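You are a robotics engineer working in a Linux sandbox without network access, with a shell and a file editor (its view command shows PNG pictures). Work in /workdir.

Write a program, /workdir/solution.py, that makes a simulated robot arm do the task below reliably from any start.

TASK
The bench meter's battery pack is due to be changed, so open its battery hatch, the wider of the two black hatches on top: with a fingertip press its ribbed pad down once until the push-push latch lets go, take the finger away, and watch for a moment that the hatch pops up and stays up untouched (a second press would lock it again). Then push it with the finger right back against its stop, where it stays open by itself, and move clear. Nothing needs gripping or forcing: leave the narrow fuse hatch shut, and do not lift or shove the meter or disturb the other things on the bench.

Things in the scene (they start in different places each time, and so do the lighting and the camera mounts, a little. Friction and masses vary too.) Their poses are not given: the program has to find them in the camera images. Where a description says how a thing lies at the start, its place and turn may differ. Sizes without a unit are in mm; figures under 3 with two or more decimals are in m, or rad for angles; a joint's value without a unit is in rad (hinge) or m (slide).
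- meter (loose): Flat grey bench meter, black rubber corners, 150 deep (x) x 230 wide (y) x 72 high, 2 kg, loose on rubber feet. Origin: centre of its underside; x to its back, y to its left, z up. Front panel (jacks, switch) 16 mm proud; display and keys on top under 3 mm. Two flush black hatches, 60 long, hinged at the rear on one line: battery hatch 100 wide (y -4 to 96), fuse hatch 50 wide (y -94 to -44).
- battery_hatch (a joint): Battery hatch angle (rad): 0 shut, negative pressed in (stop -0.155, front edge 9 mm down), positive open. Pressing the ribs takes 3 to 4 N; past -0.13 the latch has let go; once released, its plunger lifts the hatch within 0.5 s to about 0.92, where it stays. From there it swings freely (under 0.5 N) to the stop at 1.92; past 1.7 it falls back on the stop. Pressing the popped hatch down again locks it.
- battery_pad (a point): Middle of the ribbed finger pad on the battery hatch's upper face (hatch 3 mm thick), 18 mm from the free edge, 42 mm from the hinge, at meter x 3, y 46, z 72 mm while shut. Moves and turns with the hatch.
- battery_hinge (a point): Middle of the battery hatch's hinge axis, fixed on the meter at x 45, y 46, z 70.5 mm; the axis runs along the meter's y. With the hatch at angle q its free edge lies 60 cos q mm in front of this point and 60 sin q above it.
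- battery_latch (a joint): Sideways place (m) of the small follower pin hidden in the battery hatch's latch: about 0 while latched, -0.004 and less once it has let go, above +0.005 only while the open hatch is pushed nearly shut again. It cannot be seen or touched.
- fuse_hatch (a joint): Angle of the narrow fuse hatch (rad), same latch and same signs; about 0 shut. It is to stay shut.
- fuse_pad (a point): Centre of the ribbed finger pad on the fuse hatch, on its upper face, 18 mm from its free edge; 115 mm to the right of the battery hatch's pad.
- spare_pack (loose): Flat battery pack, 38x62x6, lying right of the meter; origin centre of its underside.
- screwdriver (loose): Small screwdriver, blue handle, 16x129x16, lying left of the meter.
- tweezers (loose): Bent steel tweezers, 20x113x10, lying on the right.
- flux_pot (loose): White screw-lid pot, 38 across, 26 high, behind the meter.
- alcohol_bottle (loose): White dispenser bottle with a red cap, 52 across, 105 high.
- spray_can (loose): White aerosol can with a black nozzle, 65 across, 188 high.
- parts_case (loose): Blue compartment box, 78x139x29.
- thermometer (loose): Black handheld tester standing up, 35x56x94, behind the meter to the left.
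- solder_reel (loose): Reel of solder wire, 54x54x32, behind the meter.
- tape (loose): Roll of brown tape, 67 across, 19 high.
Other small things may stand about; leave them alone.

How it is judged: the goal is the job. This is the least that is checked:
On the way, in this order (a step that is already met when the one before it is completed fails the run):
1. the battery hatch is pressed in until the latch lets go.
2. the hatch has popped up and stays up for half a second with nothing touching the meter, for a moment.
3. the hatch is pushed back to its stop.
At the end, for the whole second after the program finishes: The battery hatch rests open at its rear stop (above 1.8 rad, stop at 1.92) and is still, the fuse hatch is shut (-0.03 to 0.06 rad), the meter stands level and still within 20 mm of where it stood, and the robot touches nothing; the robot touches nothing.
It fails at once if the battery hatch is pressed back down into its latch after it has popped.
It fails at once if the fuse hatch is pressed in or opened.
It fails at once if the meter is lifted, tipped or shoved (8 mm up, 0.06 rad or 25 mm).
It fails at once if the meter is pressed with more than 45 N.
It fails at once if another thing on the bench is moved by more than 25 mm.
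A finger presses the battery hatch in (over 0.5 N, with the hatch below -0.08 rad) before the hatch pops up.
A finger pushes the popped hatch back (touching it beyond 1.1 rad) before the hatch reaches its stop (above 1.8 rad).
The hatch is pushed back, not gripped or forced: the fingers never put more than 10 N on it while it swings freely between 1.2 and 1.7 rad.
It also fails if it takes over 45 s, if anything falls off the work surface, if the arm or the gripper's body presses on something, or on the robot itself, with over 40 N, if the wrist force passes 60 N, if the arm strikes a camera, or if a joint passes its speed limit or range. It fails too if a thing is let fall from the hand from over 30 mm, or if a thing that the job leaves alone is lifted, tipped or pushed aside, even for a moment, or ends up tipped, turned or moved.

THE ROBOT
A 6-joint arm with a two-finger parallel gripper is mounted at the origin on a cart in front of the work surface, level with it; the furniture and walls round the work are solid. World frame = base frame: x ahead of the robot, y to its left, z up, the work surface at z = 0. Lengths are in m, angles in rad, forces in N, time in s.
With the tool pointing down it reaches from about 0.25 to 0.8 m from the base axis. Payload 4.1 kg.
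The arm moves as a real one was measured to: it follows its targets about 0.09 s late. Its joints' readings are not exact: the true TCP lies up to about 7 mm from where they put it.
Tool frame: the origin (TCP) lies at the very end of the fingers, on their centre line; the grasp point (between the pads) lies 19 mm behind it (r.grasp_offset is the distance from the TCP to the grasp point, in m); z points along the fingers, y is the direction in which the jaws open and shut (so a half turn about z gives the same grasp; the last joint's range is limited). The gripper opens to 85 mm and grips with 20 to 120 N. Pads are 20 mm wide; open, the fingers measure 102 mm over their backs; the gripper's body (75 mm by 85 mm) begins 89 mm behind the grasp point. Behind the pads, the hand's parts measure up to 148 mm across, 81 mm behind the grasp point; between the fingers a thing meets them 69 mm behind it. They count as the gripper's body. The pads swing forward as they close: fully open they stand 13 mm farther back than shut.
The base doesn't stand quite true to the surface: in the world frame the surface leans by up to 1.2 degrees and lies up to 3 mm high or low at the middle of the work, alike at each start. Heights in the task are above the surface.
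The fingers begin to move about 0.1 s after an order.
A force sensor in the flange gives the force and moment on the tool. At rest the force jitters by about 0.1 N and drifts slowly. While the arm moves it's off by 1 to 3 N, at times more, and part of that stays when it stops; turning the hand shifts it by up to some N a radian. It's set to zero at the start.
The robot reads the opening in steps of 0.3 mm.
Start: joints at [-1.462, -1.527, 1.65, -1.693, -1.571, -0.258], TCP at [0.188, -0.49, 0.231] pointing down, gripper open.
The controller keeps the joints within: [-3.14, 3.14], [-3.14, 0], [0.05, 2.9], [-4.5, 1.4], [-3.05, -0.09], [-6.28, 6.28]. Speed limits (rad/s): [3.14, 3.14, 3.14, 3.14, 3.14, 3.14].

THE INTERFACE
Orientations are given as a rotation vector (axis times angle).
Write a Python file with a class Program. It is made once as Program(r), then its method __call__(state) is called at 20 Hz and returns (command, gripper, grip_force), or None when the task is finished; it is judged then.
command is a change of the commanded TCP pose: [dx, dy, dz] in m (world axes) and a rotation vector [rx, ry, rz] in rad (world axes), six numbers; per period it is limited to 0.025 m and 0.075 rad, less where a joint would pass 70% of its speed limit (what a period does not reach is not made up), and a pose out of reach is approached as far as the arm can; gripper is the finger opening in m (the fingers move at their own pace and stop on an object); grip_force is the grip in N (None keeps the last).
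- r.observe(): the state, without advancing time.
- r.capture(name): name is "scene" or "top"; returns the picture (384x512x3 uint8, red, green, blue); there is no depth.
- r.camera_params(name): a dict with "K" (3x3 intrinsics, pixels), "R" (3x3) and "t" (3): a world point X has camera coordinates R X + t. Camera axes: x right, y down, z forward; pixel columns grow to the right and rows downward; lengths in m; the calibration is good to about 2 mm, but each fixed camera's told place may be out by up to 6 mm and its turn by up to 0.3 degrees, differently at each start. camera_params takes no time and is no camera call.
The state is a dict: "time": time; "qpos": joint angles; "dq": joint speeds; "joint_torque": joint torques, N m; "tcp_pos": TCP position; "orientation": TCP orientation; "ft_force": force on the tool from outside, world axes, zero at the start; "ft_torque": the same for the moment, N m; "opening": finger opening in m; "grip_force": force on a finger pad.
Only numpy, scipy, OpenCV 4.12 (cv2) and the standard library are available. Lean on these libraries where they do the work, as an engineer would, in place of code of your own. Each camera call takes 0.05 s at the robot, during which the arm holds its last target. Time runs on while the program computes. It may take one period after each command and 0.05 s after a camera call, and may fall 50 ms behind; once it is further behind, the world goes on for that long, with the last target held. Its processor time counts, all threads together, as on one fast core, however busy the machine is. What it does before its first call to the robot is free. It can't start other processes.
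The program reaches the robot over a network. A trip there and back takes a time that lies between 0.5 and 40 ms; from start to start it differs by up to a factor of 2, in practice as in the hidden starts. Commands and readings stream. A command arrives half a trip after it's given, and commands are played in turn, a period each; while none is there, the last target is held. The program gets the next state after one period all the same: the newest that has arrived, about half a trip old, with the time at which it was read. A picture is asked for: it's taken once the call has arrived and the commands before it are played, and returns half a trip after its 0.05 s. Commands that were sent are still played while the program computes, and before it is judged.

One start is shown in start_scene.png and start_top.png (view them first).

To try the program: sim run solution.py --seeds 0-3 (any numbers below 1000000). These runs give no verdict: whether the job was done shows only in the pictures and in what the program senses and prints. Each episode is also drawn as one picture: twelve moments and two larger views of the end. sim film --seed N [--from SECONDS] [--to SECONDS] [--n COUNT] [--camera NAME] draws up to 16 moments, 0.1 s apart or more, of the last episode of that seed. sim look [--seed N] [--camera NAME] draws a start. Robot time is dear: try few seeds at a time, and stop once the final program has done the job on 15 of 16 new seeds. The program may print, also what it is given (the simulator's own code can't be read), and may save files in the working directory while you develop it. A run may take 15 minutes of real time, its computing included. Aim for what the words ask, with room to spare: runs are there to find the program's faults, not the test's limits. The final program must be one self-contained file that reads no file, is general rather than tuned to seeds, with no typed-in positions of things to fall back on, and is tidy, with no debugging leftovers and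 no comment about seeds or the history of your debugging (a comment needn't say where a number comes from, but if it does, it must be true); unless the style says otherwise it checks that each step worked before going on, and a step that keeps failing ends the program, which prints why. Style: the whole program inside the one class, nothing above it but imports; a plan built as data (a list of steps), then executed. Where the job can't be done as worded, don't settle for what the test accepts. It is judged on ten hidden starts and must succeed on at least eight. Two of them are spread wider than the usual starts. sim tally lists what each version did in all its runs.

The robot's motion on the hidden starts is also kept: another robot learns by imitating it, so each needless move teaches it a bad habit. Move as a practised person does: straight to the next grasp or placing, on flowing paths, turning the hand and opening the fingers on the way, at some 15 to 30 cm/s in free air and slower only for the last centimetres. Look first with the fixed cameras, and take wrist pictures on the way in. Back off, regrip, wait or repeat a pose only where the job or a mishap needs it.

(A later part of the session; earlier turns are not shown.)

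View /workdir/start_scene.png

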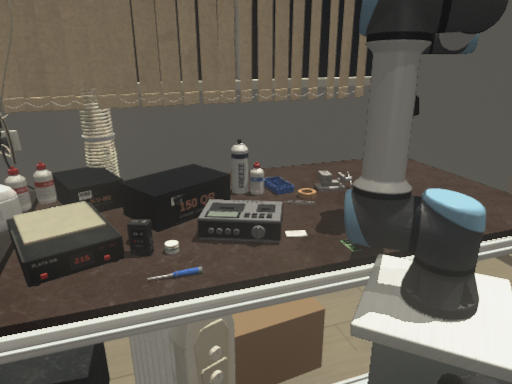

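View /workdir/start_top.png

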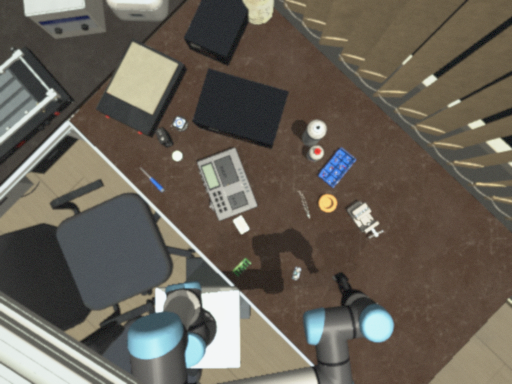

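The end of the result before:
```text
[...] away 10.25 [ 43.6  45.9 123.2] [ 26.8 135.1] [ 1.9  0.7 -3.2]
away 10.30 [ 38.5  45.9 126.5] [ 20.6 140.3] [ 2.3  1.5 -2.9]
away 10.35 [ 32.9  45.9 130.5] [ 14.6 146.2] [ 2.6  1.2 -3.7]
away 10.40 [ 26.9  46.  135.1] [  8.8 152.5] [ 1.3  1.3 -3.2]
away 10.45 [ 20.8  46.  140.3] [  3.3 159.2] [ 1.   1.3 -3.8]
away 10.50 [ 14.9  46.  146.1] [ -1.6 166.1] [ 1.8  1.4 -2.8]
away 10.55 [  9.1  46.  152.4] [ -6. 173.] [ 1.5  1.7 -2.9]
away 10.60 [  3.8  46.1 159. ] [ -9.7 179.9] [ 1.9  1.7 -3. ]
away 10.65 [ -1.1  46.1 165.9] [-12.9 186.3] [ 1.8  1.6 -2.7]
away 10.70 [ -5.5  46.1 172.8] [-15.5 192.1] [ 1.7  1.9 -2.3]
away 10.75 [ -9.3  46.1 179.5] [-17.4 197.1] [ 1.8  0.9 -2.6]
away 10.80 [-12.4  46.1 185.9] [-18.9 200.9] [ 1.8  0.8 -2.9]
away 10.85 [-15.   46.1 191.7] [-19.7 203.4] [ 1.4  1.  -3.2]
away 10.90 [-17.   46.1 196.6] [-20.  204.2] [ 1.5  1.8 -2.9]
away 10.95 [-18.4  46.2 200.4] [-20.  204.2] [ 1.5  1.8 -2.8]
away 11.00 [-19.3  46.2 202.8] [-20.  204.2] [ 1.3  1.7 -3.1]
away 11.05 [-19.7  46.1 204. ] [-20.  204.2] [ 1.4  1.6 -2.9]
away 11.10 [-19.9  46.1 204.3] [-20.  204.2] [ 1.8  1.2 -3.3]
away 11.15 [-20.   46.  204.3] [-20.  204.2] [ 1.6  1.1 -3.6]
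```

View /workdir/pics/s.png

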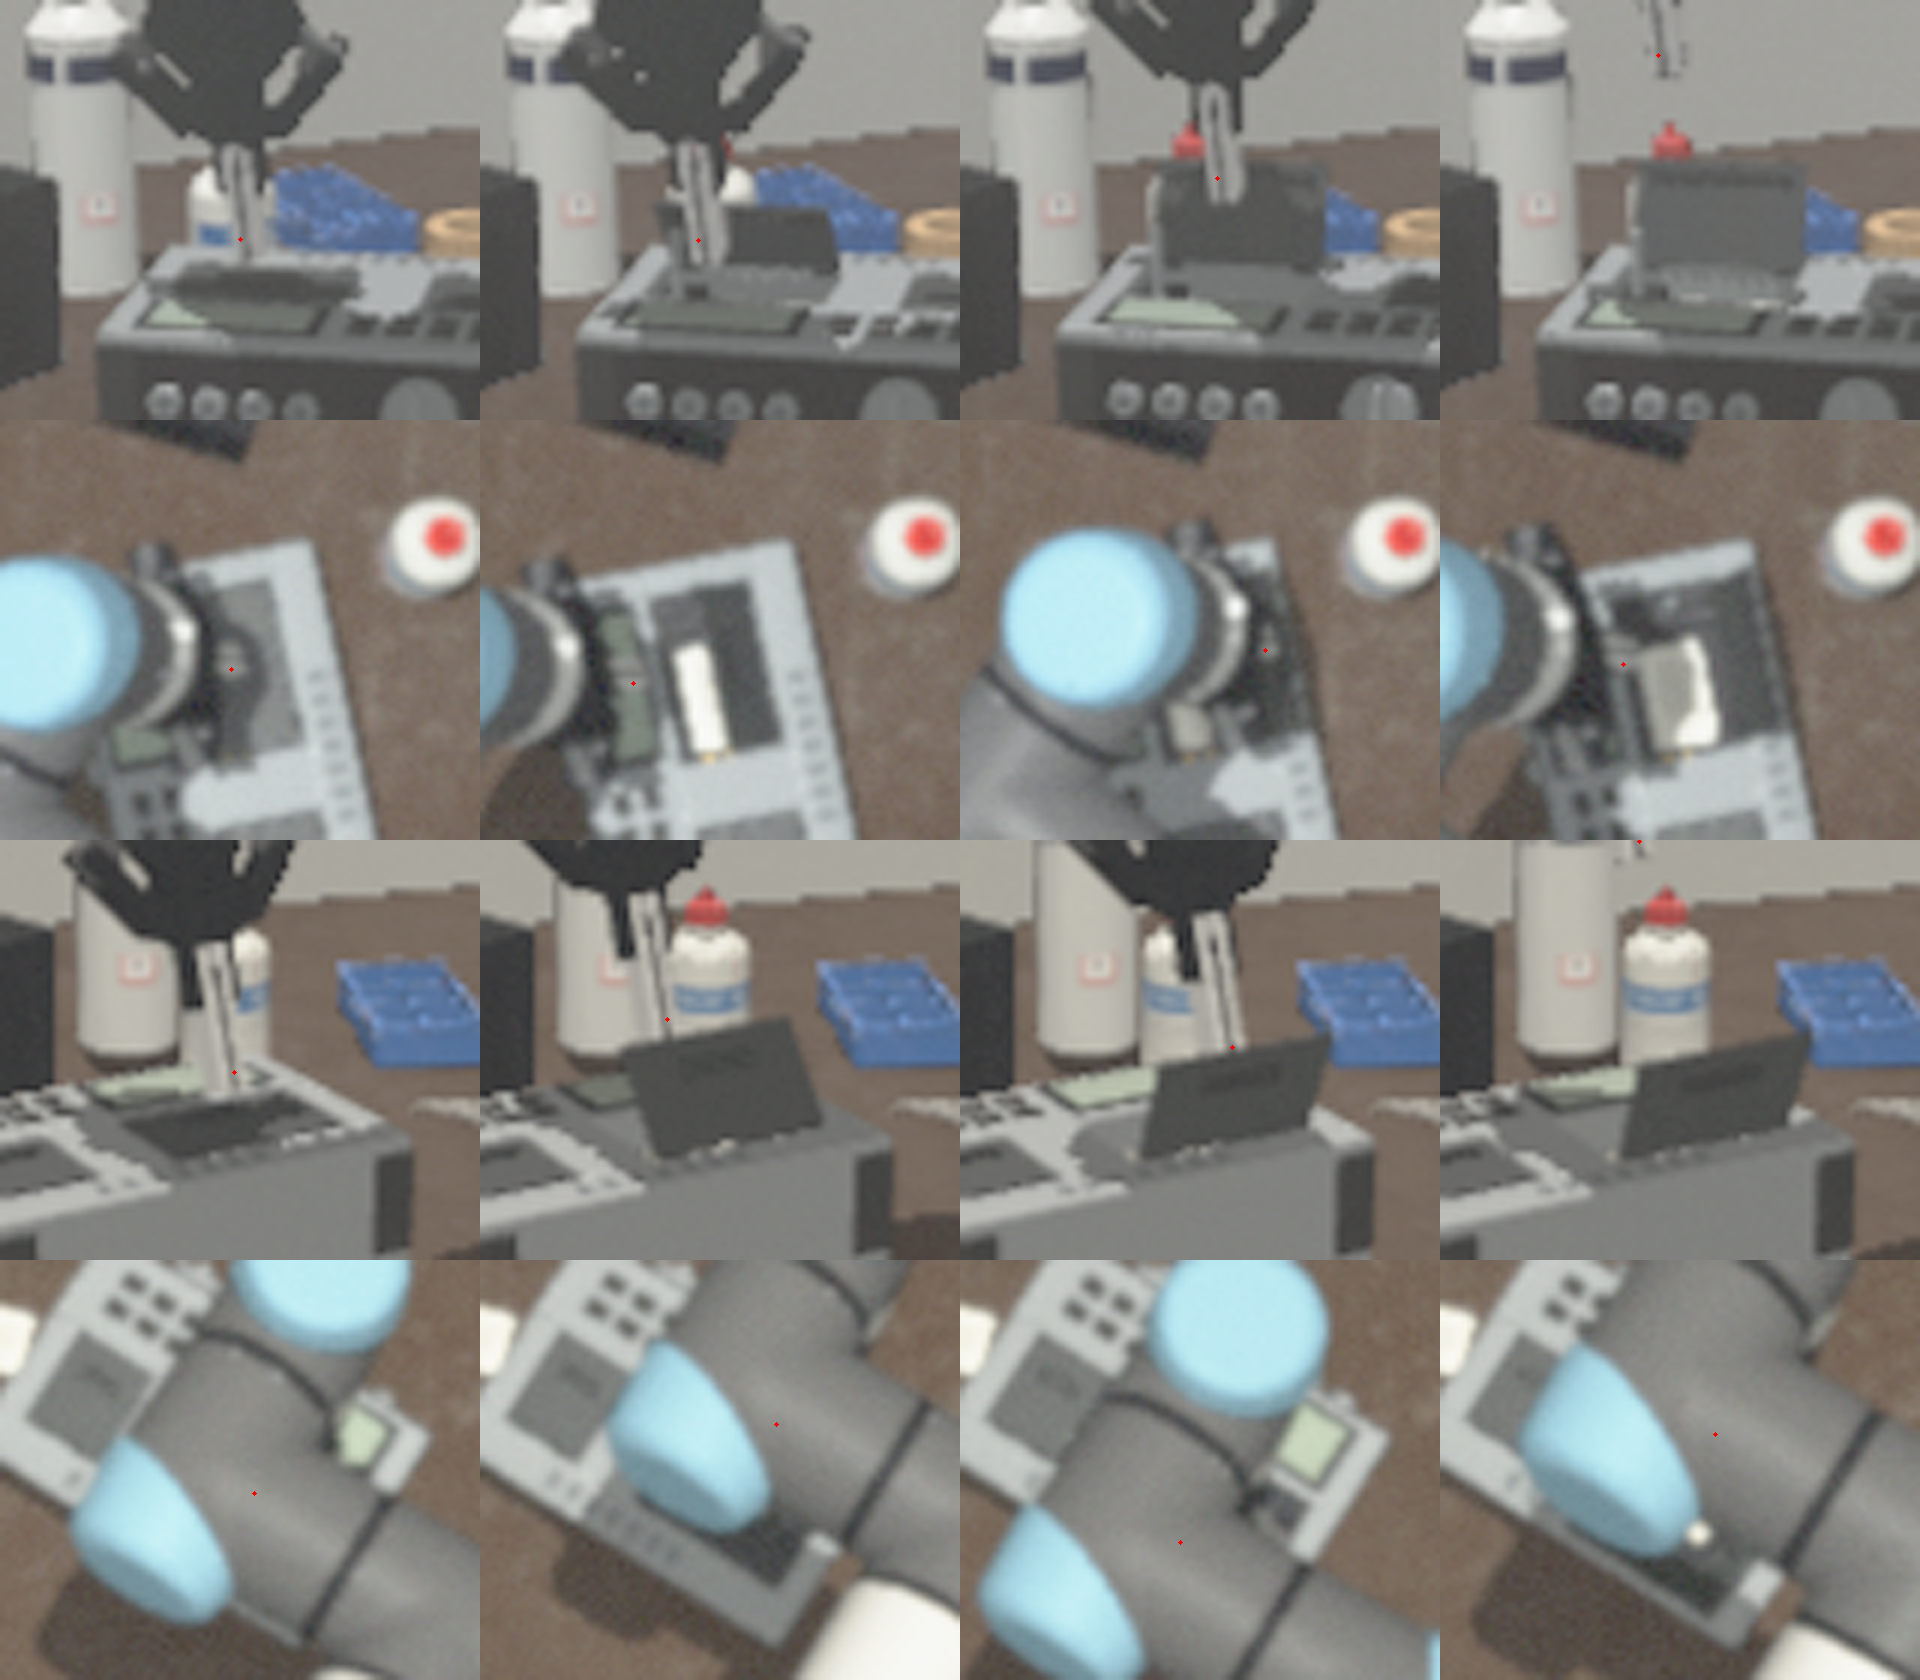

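```bash
cd /workdir; cat > solution.py <<'E'
import cv2
import numpy as np
from scipy.interpolate import BPoly
from scipy.spatial.transform import Rotation


class Program:
    """Opens the meter's battery hatch with the closed fingers: press, watch, push back.

    Places "on the meter" are in its frame: x to its back, y to its left, z up, in m.
    """

    DT = 0.05
    GRIP_FORCE = 20.0
    CAMERAS = ("top", "scene")

    # The meter.
    TOP = 0.072
    PAD = np.array([0.003, 0.046, 0.072])
    HINGE = np.array([0.045, 0.046, 0.0705])
    HATCH_LENGTH, HATCH_WIDTH = 0.060, 0.100
    PAD_TRAVEL = 0.0065
    POPPED, REAR_STOP = 0.92, 1.92
    FACE_HALF = np.array([84, 124])  # half size of the drawing of the top face, mm

    # The hand leans towards the meter's front: the fingertip's front edge presses
    # the pad, and its rear edge reaches under the popped hatch.
    LEAN = 0.3
    FRONT_EDGE = 0.010 * np.array([-np.cos(LEAN), 0.0, -np.sin(LEAN)])  # from the TCP
    HOVER = 0.020  # height above the pad from which the finger feels its way

    # Speeds (m/s, rad/s) and forces (N).
    TRAVEL_SPEED, NEAR_SPEED, TURN_SPEED = 0.22, 0.10, 0.8
    FEEL_SPEED, PRESS_SPEED, PUSH_SPEED = 0.020, 0.010, 0.014
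    TOUCH_FORCE, BOTTOM_FORCE, STOP_FORCE, CRASH_FORCE = 1.5, 7.5, 1.8, 25.0

    TRIES = 3

    class Abort(Exception):
        """Something that no retry can mend."""

    def __init__(self, r):
        cv2.setNumThreads(1)
        self.r = r
        self.face = self.draw_face()
        self.aim = self.PAD - [0.0015, 0.0, 0.0]
        # Each step: name, action, and the step to take up again if it fails.
        # An action yields commands and returns None, or why it did not work.
        self.plan = [
            ("find the meter", self.find_meter, "find the meter"),
            ("press the pad", self.press_pad, "press the pad"),
            ("watch the hatch pop up", self.watch_hatch, "press the pad"),
            ("push the hatch back", self.push_hatch, "watch the hatch pop up"),
        ]
        self.commands = self.execute()

    def __call__(self, state):
        self.state = state
        return next(self.commands, None)

    def execute(self):
        self.pos = np.array(self.state["tcp_pos"])
        self.rot = Rotation.from_rotvec(self.state["orientation"])
        names = [name for name, _, _ in self.plan]
        failures = dict.fromkeys(names, 0)
        index = 0
        while index < len(self.plan):
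            name, action, fallback = self.plan[index]
            try:
                trouble = yield from action()
            except self.Abort as reason:
                print(f"Stopped at '{name}': {reason}.")
                return
            if trouble is None:
                index += 1
                continue
            failures[name] += 1
            if failures[name] == self.TRIES:
                print(f"Gave up at '{name}' after {self.TRIES} tries: {trouble}.")
                return
            print(f"'{name}' did not work: {trouble}. Trying again.")
            index = names.index(fallback)
        print("The battery hatch rests open at its stop.")

    # ---------------------------------------------------------------- steps

    def find_meter(self):
        self.cameras = {name: self.r.camera_params(name) for name in self.CAMERAS}
        self.before = self.pictures()
        found = self.search_top()
        if found is None:
            yield from self.hold(0.2)
            return "the top camera shows nothing like the meter"
        centre, yaw = found
        self.turn = Rotation.from_euler("z", yaw)
        self.origin = centre - [0.0, 0.0, self.TOP]
        self.first_origin = self.origin.copy()
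        self.origin = self.triangulate(centre) - [0.0, 0.0, self.TOP]

    def press_pad(self):
        hands = [self.turn * Rotation.from_euler("ZYXz".upper()[:3], [0, -self.LEAN, np.pi])
                 * Rotation.from_euler("z", half_turn) for half_turn in (0.0, np.pi)]
        hand = min(hands, key=lambda h: (h * self.rot.inv()).magnitude())
        hover = self.world(self.aim - self.FRONT_EDGE + [0.0, 0.0, self.HOVER])
        above = np.r_[hover[:2], max(self.pos[2], hover[2] + 0.01)]
        yield from self.glide([above, hover], self.TRAVEL_SPEED, hand, self.FEEL_SPEED)

        down = np.array([0.0, 0.0, -1.0])
        trace = yield from self.feel(down, 2.2 * self.HOVER, self.BOTTOM_FORCE,
                                     self.FEEL_SPEED, self.PRESS_SPEED)
        if trace is None:
            yield from self.glide([hover], self.NEAR_SPEED)
            raise self.Abort("the finger met nothing where the pad should be")
        depth, force = trace.T
        self.travel = travel = depth[-1] - depth[force < self.TOUCH_FORCE][-1]
        if travel < 0.5 * self.PAD_TRAVEL:
            self.aim = self.aim + [0.008, 0.0, 0.0]
            yield from self.glide([hover], self.NEAR_SPEED)
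            return "the finger met the rigid case"
        # The hatch is at its lower stop: that gives the meter's height as the arm sees it.
        bottom = self.state["tcp_pos"][2] + self.FRONT_EDGE[2]
        self.origin[2] = bottom + self.PAD_TRAVEL - self.TOP

    def watch_hatch(self):
        yield from self.glide([self.world([0.004, self.PAD[1], 0.104]),
                               self.world([-0.037, self.PAD[1], 0.104])], self.NEAR_SPEED)
        for _ in range(2):
            yield from self.hold(0.4)
            self.hatch_angle()

    def push_hatch(self):
        y = self.PAD[1]
        yield from self.glide([self.world([0.002, y, 0.100]), self.world([0.016, y, 0.113]),
                               self.world([0.041, y, 0.113])], self.NEAR_SPEED,
                              end_speed=self.PUSH_SPEED)
        trace = yield from self.feel(self.turn.apply([1.0, 0.0, 0.0]), 0.028, self.STOP_FORCE,
                                     self.PUSH_SPEED, self.PUSH_SPEED)
        self.stop_at = self.turn.inv().apply(self.state["tcp_pos"] - self.origin)
        yield from self.glide([self.world([0.010, y, 0.130]), self.world([-0.030, y, 0.190])], 0.15)
        yield from self.hold(0.15)
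        self.hatch_angle()
        if trace is None:
            raise self.Abort("the finger did not feel the stop")

    # --------------------------------------------------------------- motion

    def world(self, place):
        return self.origin + self.turn.apply(place)

    def command(self, pos, rot=None):
        rot = self.rot if rot is None else rot
        change = np.r_[pos - self.pos, (rot * self.rot.inv()).as_rotvec()]
        self.pos, self.rot = pos, rot
        return change, 0.0, self.GRIP_FORCE

    def hold(self, seconds):
        for _ in range(round(seconds / self.DT)):
            yield self.command(self.pos)

    def glide(self, points, speed, rot=None, end_speed=0.0):
        """Follow the Bezier curve from here through the control points, turning on the way."""
        curve = BPoly(np.array([self.pos, *points])[:, None], [0, 1])
        path = curve(np.linspace(0, 1, 200))
        along = np.r_[0, np.cumsum(np.linalg.norm(np.diff(path, axis=0), axis=1))]
        start = self.rot
        turn = np.zeros(3) if rot is None else (rot * start.inv()).as_rotvec()
        seconds = max(along[-1] / speed, np.linalg.norm(turn) / self.TURN_SPEED, 0.4)
        count = int(np.ceil(seconds / self.DT))
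        seconds = count * self.DT
        distance = BPoly.from_derivatives([0, 1], [[0, 0], [along[-1], end_speed * seconds]])
        share = BPoly.from_derivatives([0, 0.9], [[0, 0], [1, 0]])
        for u in np.arange(1, count + 1) / count:
            if np.linalg.norm(self.state["ft_force"]) > self.CRASH_FORCE:
                yield self.command(np.array(self.state["tcp_pos"]))
                raise self.Abort("the hand ran into something")
            pos = np.array([np.interp(distance(u), along, axis) for axis in path.T])
            yield self.command(pos, Rotation.from_rotvec(turn * share(min(u, 0.9))) * start)

    def feel(self, direction, reach, limit, speed, touch_speed):
        """Creep on until the resisting force passes the limit, then ease off at once.

        Returns rows of (distance, force), or None if nothing resisted within reach.
        """
        start, distances, forces = self.pos, [], []
        while (self.pos - start) @ direction < reach:
            distances.append((self.state["tcp_pos"] - start) @ direction)
            forces.append(-self.state["ft_force"] @ direction)
            free = np.median(forces[:6])
            if forces[-1] - free > limit:
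                yield self.command(start + direction * (distances[-1] - 0.001))
                return np.c_[distances, np.array(forces) - free]
            pace = touch_speed if forces[-1] - free > self.TOUCH_FORCE else speed
            yield self.command(self.pos + direction * pace * self.DT)
        return None

    # --------------------------------------------------------------- vision

    def pictures(self):
        return {name: self.r.capture(name).astype(np.float32) for name in self.CAMERAS}

    def draw_face(self):
        """The meter's top face in shades of grey, 1 mm a pixel, x along the columns."""
        patches = [(-75, 75, -115, 115, 0.75),  # case
                   (-15, 45, -4, 96, 0.40),  # battery hatch
                   (-15, 45, -94, -44, 0.40),  # fuse hatch
                   (-69, -25, 0, 97, 0.35),  # display frame
                   (-64, -30, 6, 92, 0.85)]  # display
        patches += [(x - 5, x + 5, y - 7, y + 7, 0.30)  # keys
                    for x in (-56, -38) for y in (-20, -41, -62, -83)]
        hx, hy = self.FACE_HALF
        face = np.full((2 * hy + 1, 2 * hx + 1), 0.3, np.float32)
        for x0, x1, y0, y1, shade in patches:
            face[hy + y0:hy + y1 + 1, hx + x0:hx + x1 + 1] = shade
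        return cv2.GaussianBlur(face, (0, 0), 3)

    def plane_to_image(self, name, centre, yaw, scale, middle):
        """Homography from a level grid (scale m a pixel, centre at pixel middle) to a camera."""
        camera = self.cameras[name]
        axes = Rotation.from_euler("z", yaw).as_matrix()[:, :2] * scale
        corner = centre - axes @ middle
        return camera["K"] @ np.c_[camera["R"] @ axes, camera["R"] @ corner + camera["t"]]

    def search_top(self):
        """Middle of the meter's top face and its turn from the top picture, or None."""
        grey = self.before["top"].mean(axis=2)

        def view(centre, yaw, scale, middle):
            grid = self.plane_to_image("top", centre, yaw, scale, middle)
            return cv2.warpPerspective(grey, grid, tuple(2 * middle + 1),
                                       flags=cv2.WARP_INVERSE_MAP | cv2.INTER_LINEAR)

        def moved(centre, yaw, offset):
            return centre + Rotation.from_euler("z", yaw).apply([*offset, 0.0])

        camera = self.cameras["top"]
        below = np.r_[(-camera["R"].T @ camera["t"])[:2], self.TOP]
        coarse, middle = self.face[::4, ::4].copy(), np.array([125, 125])
        matches = []
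        for yaw in np.arange(-np.pi, np.pi, 0.1):
            scores = cv2.matchTemplate(view(below, yaw, 0.004, middle), coarse, cv2.TM_CCOEFF_NORMED)
            _, score, _, corner = cv2.minMaxLoc(scores)
            matches.append((score, yaw, corner))
        score, yaw, corner = max(matches)
        self.score = score
        if score < 0.6:
            return None
        centre = moved(below, yaw, (corner + self.FACE_HALF / 4 - middle) * 0.004)

        margin = 10
        middle = self.FACE_HALF // 2 + margin
        try:
            _, warp = cv2.findTransformECC(
                self.face[::2, ::2].copy(), view(centre, yaw, 0.002, middle),
                np.float32([[1, 0, margin], [0, 1, margin]]), cv2.MOTION_EUCLIDEAN,
                (cv2.TERM_CRITERIA_COUNT | cv2.TERM_CRITERIA_EPS, 40, 1e-5), None, 1)
        except cv2.error:
            return None
        centre = moved(centre, yaw, (warp @ [*self.FACE_HALF / 2, 1] - middle) * 0.002)
        return centre, yaw + np.arctan2(warp[1, 0], warp[0, 0])

    def triangulate(self, centre):
        return centre

    def hatch_angle(self):
        return self.pictures()
E
sed -i 's/"ZYXz".upper()\[:3\], \[0, -self.LEAN, np.pi\]/"YX", [-self.LEAN, np.pi]/' solution.py
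cat > dbg_tail.py <<'E'

import pickle as _pk
_Base=Program
class Program(_Base):
    def __init__(s,r):
        super().__init__(r); s._log=[]; s._pics=[]
    def pictures(s):
        p=super().pictures(); s._pics.append(({k:v.astype(np.uint8) for k,v in p.items()},s.state)); return p
    def feel(s,*a):
        s._log.append(('feel',a)); t=yield from super().feel(*a)
        if t is not None:
            if a[0][2]<0: print('  press travel %.1f'%(1e3*(t[-1,0]-t[t[:,1]<1.5][-1,0])),'plateau %.1f'%np.median(t[t[:,1]>1.5,1]),'free run %.1f'%(1e3*t[t[:,1]<1.5][-1,0]))
            else: print('  stop at x %.1f'%(1e3*s.turn.inv().apply(s.state['tcp_pos']-s.origin)[0]),'noise %.1f'%abs(t[:-2,1]).max(), 'z0 %.1f'%(1e3*s.origin[2]))
        return t
    def __call__(s,st):
        c=super().__call__(st); s._log.append((st,s.pos.copy()))
        if c is None and hasattr(s,'origin'):
            yaw=s.turn.as_rotvec()[2]; n='log/r_%d_%d_%d.pkl'%(s.origin[0]*1e3,-s.origin[1]*1e3,np.degrees(yaw)); print('  ',n)
            _pk.dump(dict(log=s._log,pics=s._pics,cam=s.cameras,origin=s.origin,yaw=yaw),open(n,'wb'))
        return c
E
cat solution.py dbg_tail.py > dbg.py; sim run dbg.py --seeds 2-3;  sim run dbg.py --seeds 11-12
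```

```text
seed 2: ran (10.47 s, 0.05 s of it while the program computed)
  peaks (forces smoothed over 0.04 s; joint_speed as a share of its limit): {'wrist_N': 10.59, 'joint_speed': 0.46}
  printed:
      press travel 8.7 plateau 3.3 free run 14.0
      stop at x 57.9 noise 0.5 z0 3.7
    The battery hatch rests open at its stop.
       log/r_510_131_-122.pkl
seed 3: ran (9.72 s, 0.05 s of it while the program computed)
  peaks (forces smoothed over 0.04 s; joint_speed as a share of its limit): {'wrist_N': 13.7, 'joint_speed': 0.2}
  printed:
      press travel 7.6 plateau 3.3 free run 16.0
      stop at x 50.2 noise 0.9 z0 2.7
    The battery hatch rests open at its stop.
       log/r_465_196_-6.pkl
seed 2 drawn, picture: /workdir/pics/film_6_2.png
seed 3 drawn, picture: /workdir/pics/film_6_3.png
2 run
seed 11: ran (8.83 s, 0.07 s of it while the program computed)
  peaks (forces smoothed over 0.04 s; joint_speed as a share of its limit): {'wrist_N': 11.17, 'joint_speed': 0.26}
  printed:
      press travel 6.2 plateau 3.9 free run 15.0
      stop at x 45.5 noise 0.6 z0 5.1
    The battery hatch rests open at its stop.
       log/r_527_255_153.pkl
seed 12: ran (10.08 s, 0.05 s of it while the program computed)
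  peaks (forces smoothed over 0.04 s; joint_speed as a share of its limit): {'wrist_N': 16.04, 'joint_speed': 0.48}
  printed:
      press travel 7.1 plateau 3.4 free run 16.0
      stop at x 47.4 noise 0.4 z0 3.3
    The battery hatch rests open at its stop.
       log/r_490_33_22.pkl
seed 11 drawn, picture: /workdir/pics/film_8_11.png
seed 12 drawn, picture: /workdir/pics/film_8_12.png
2 run
```

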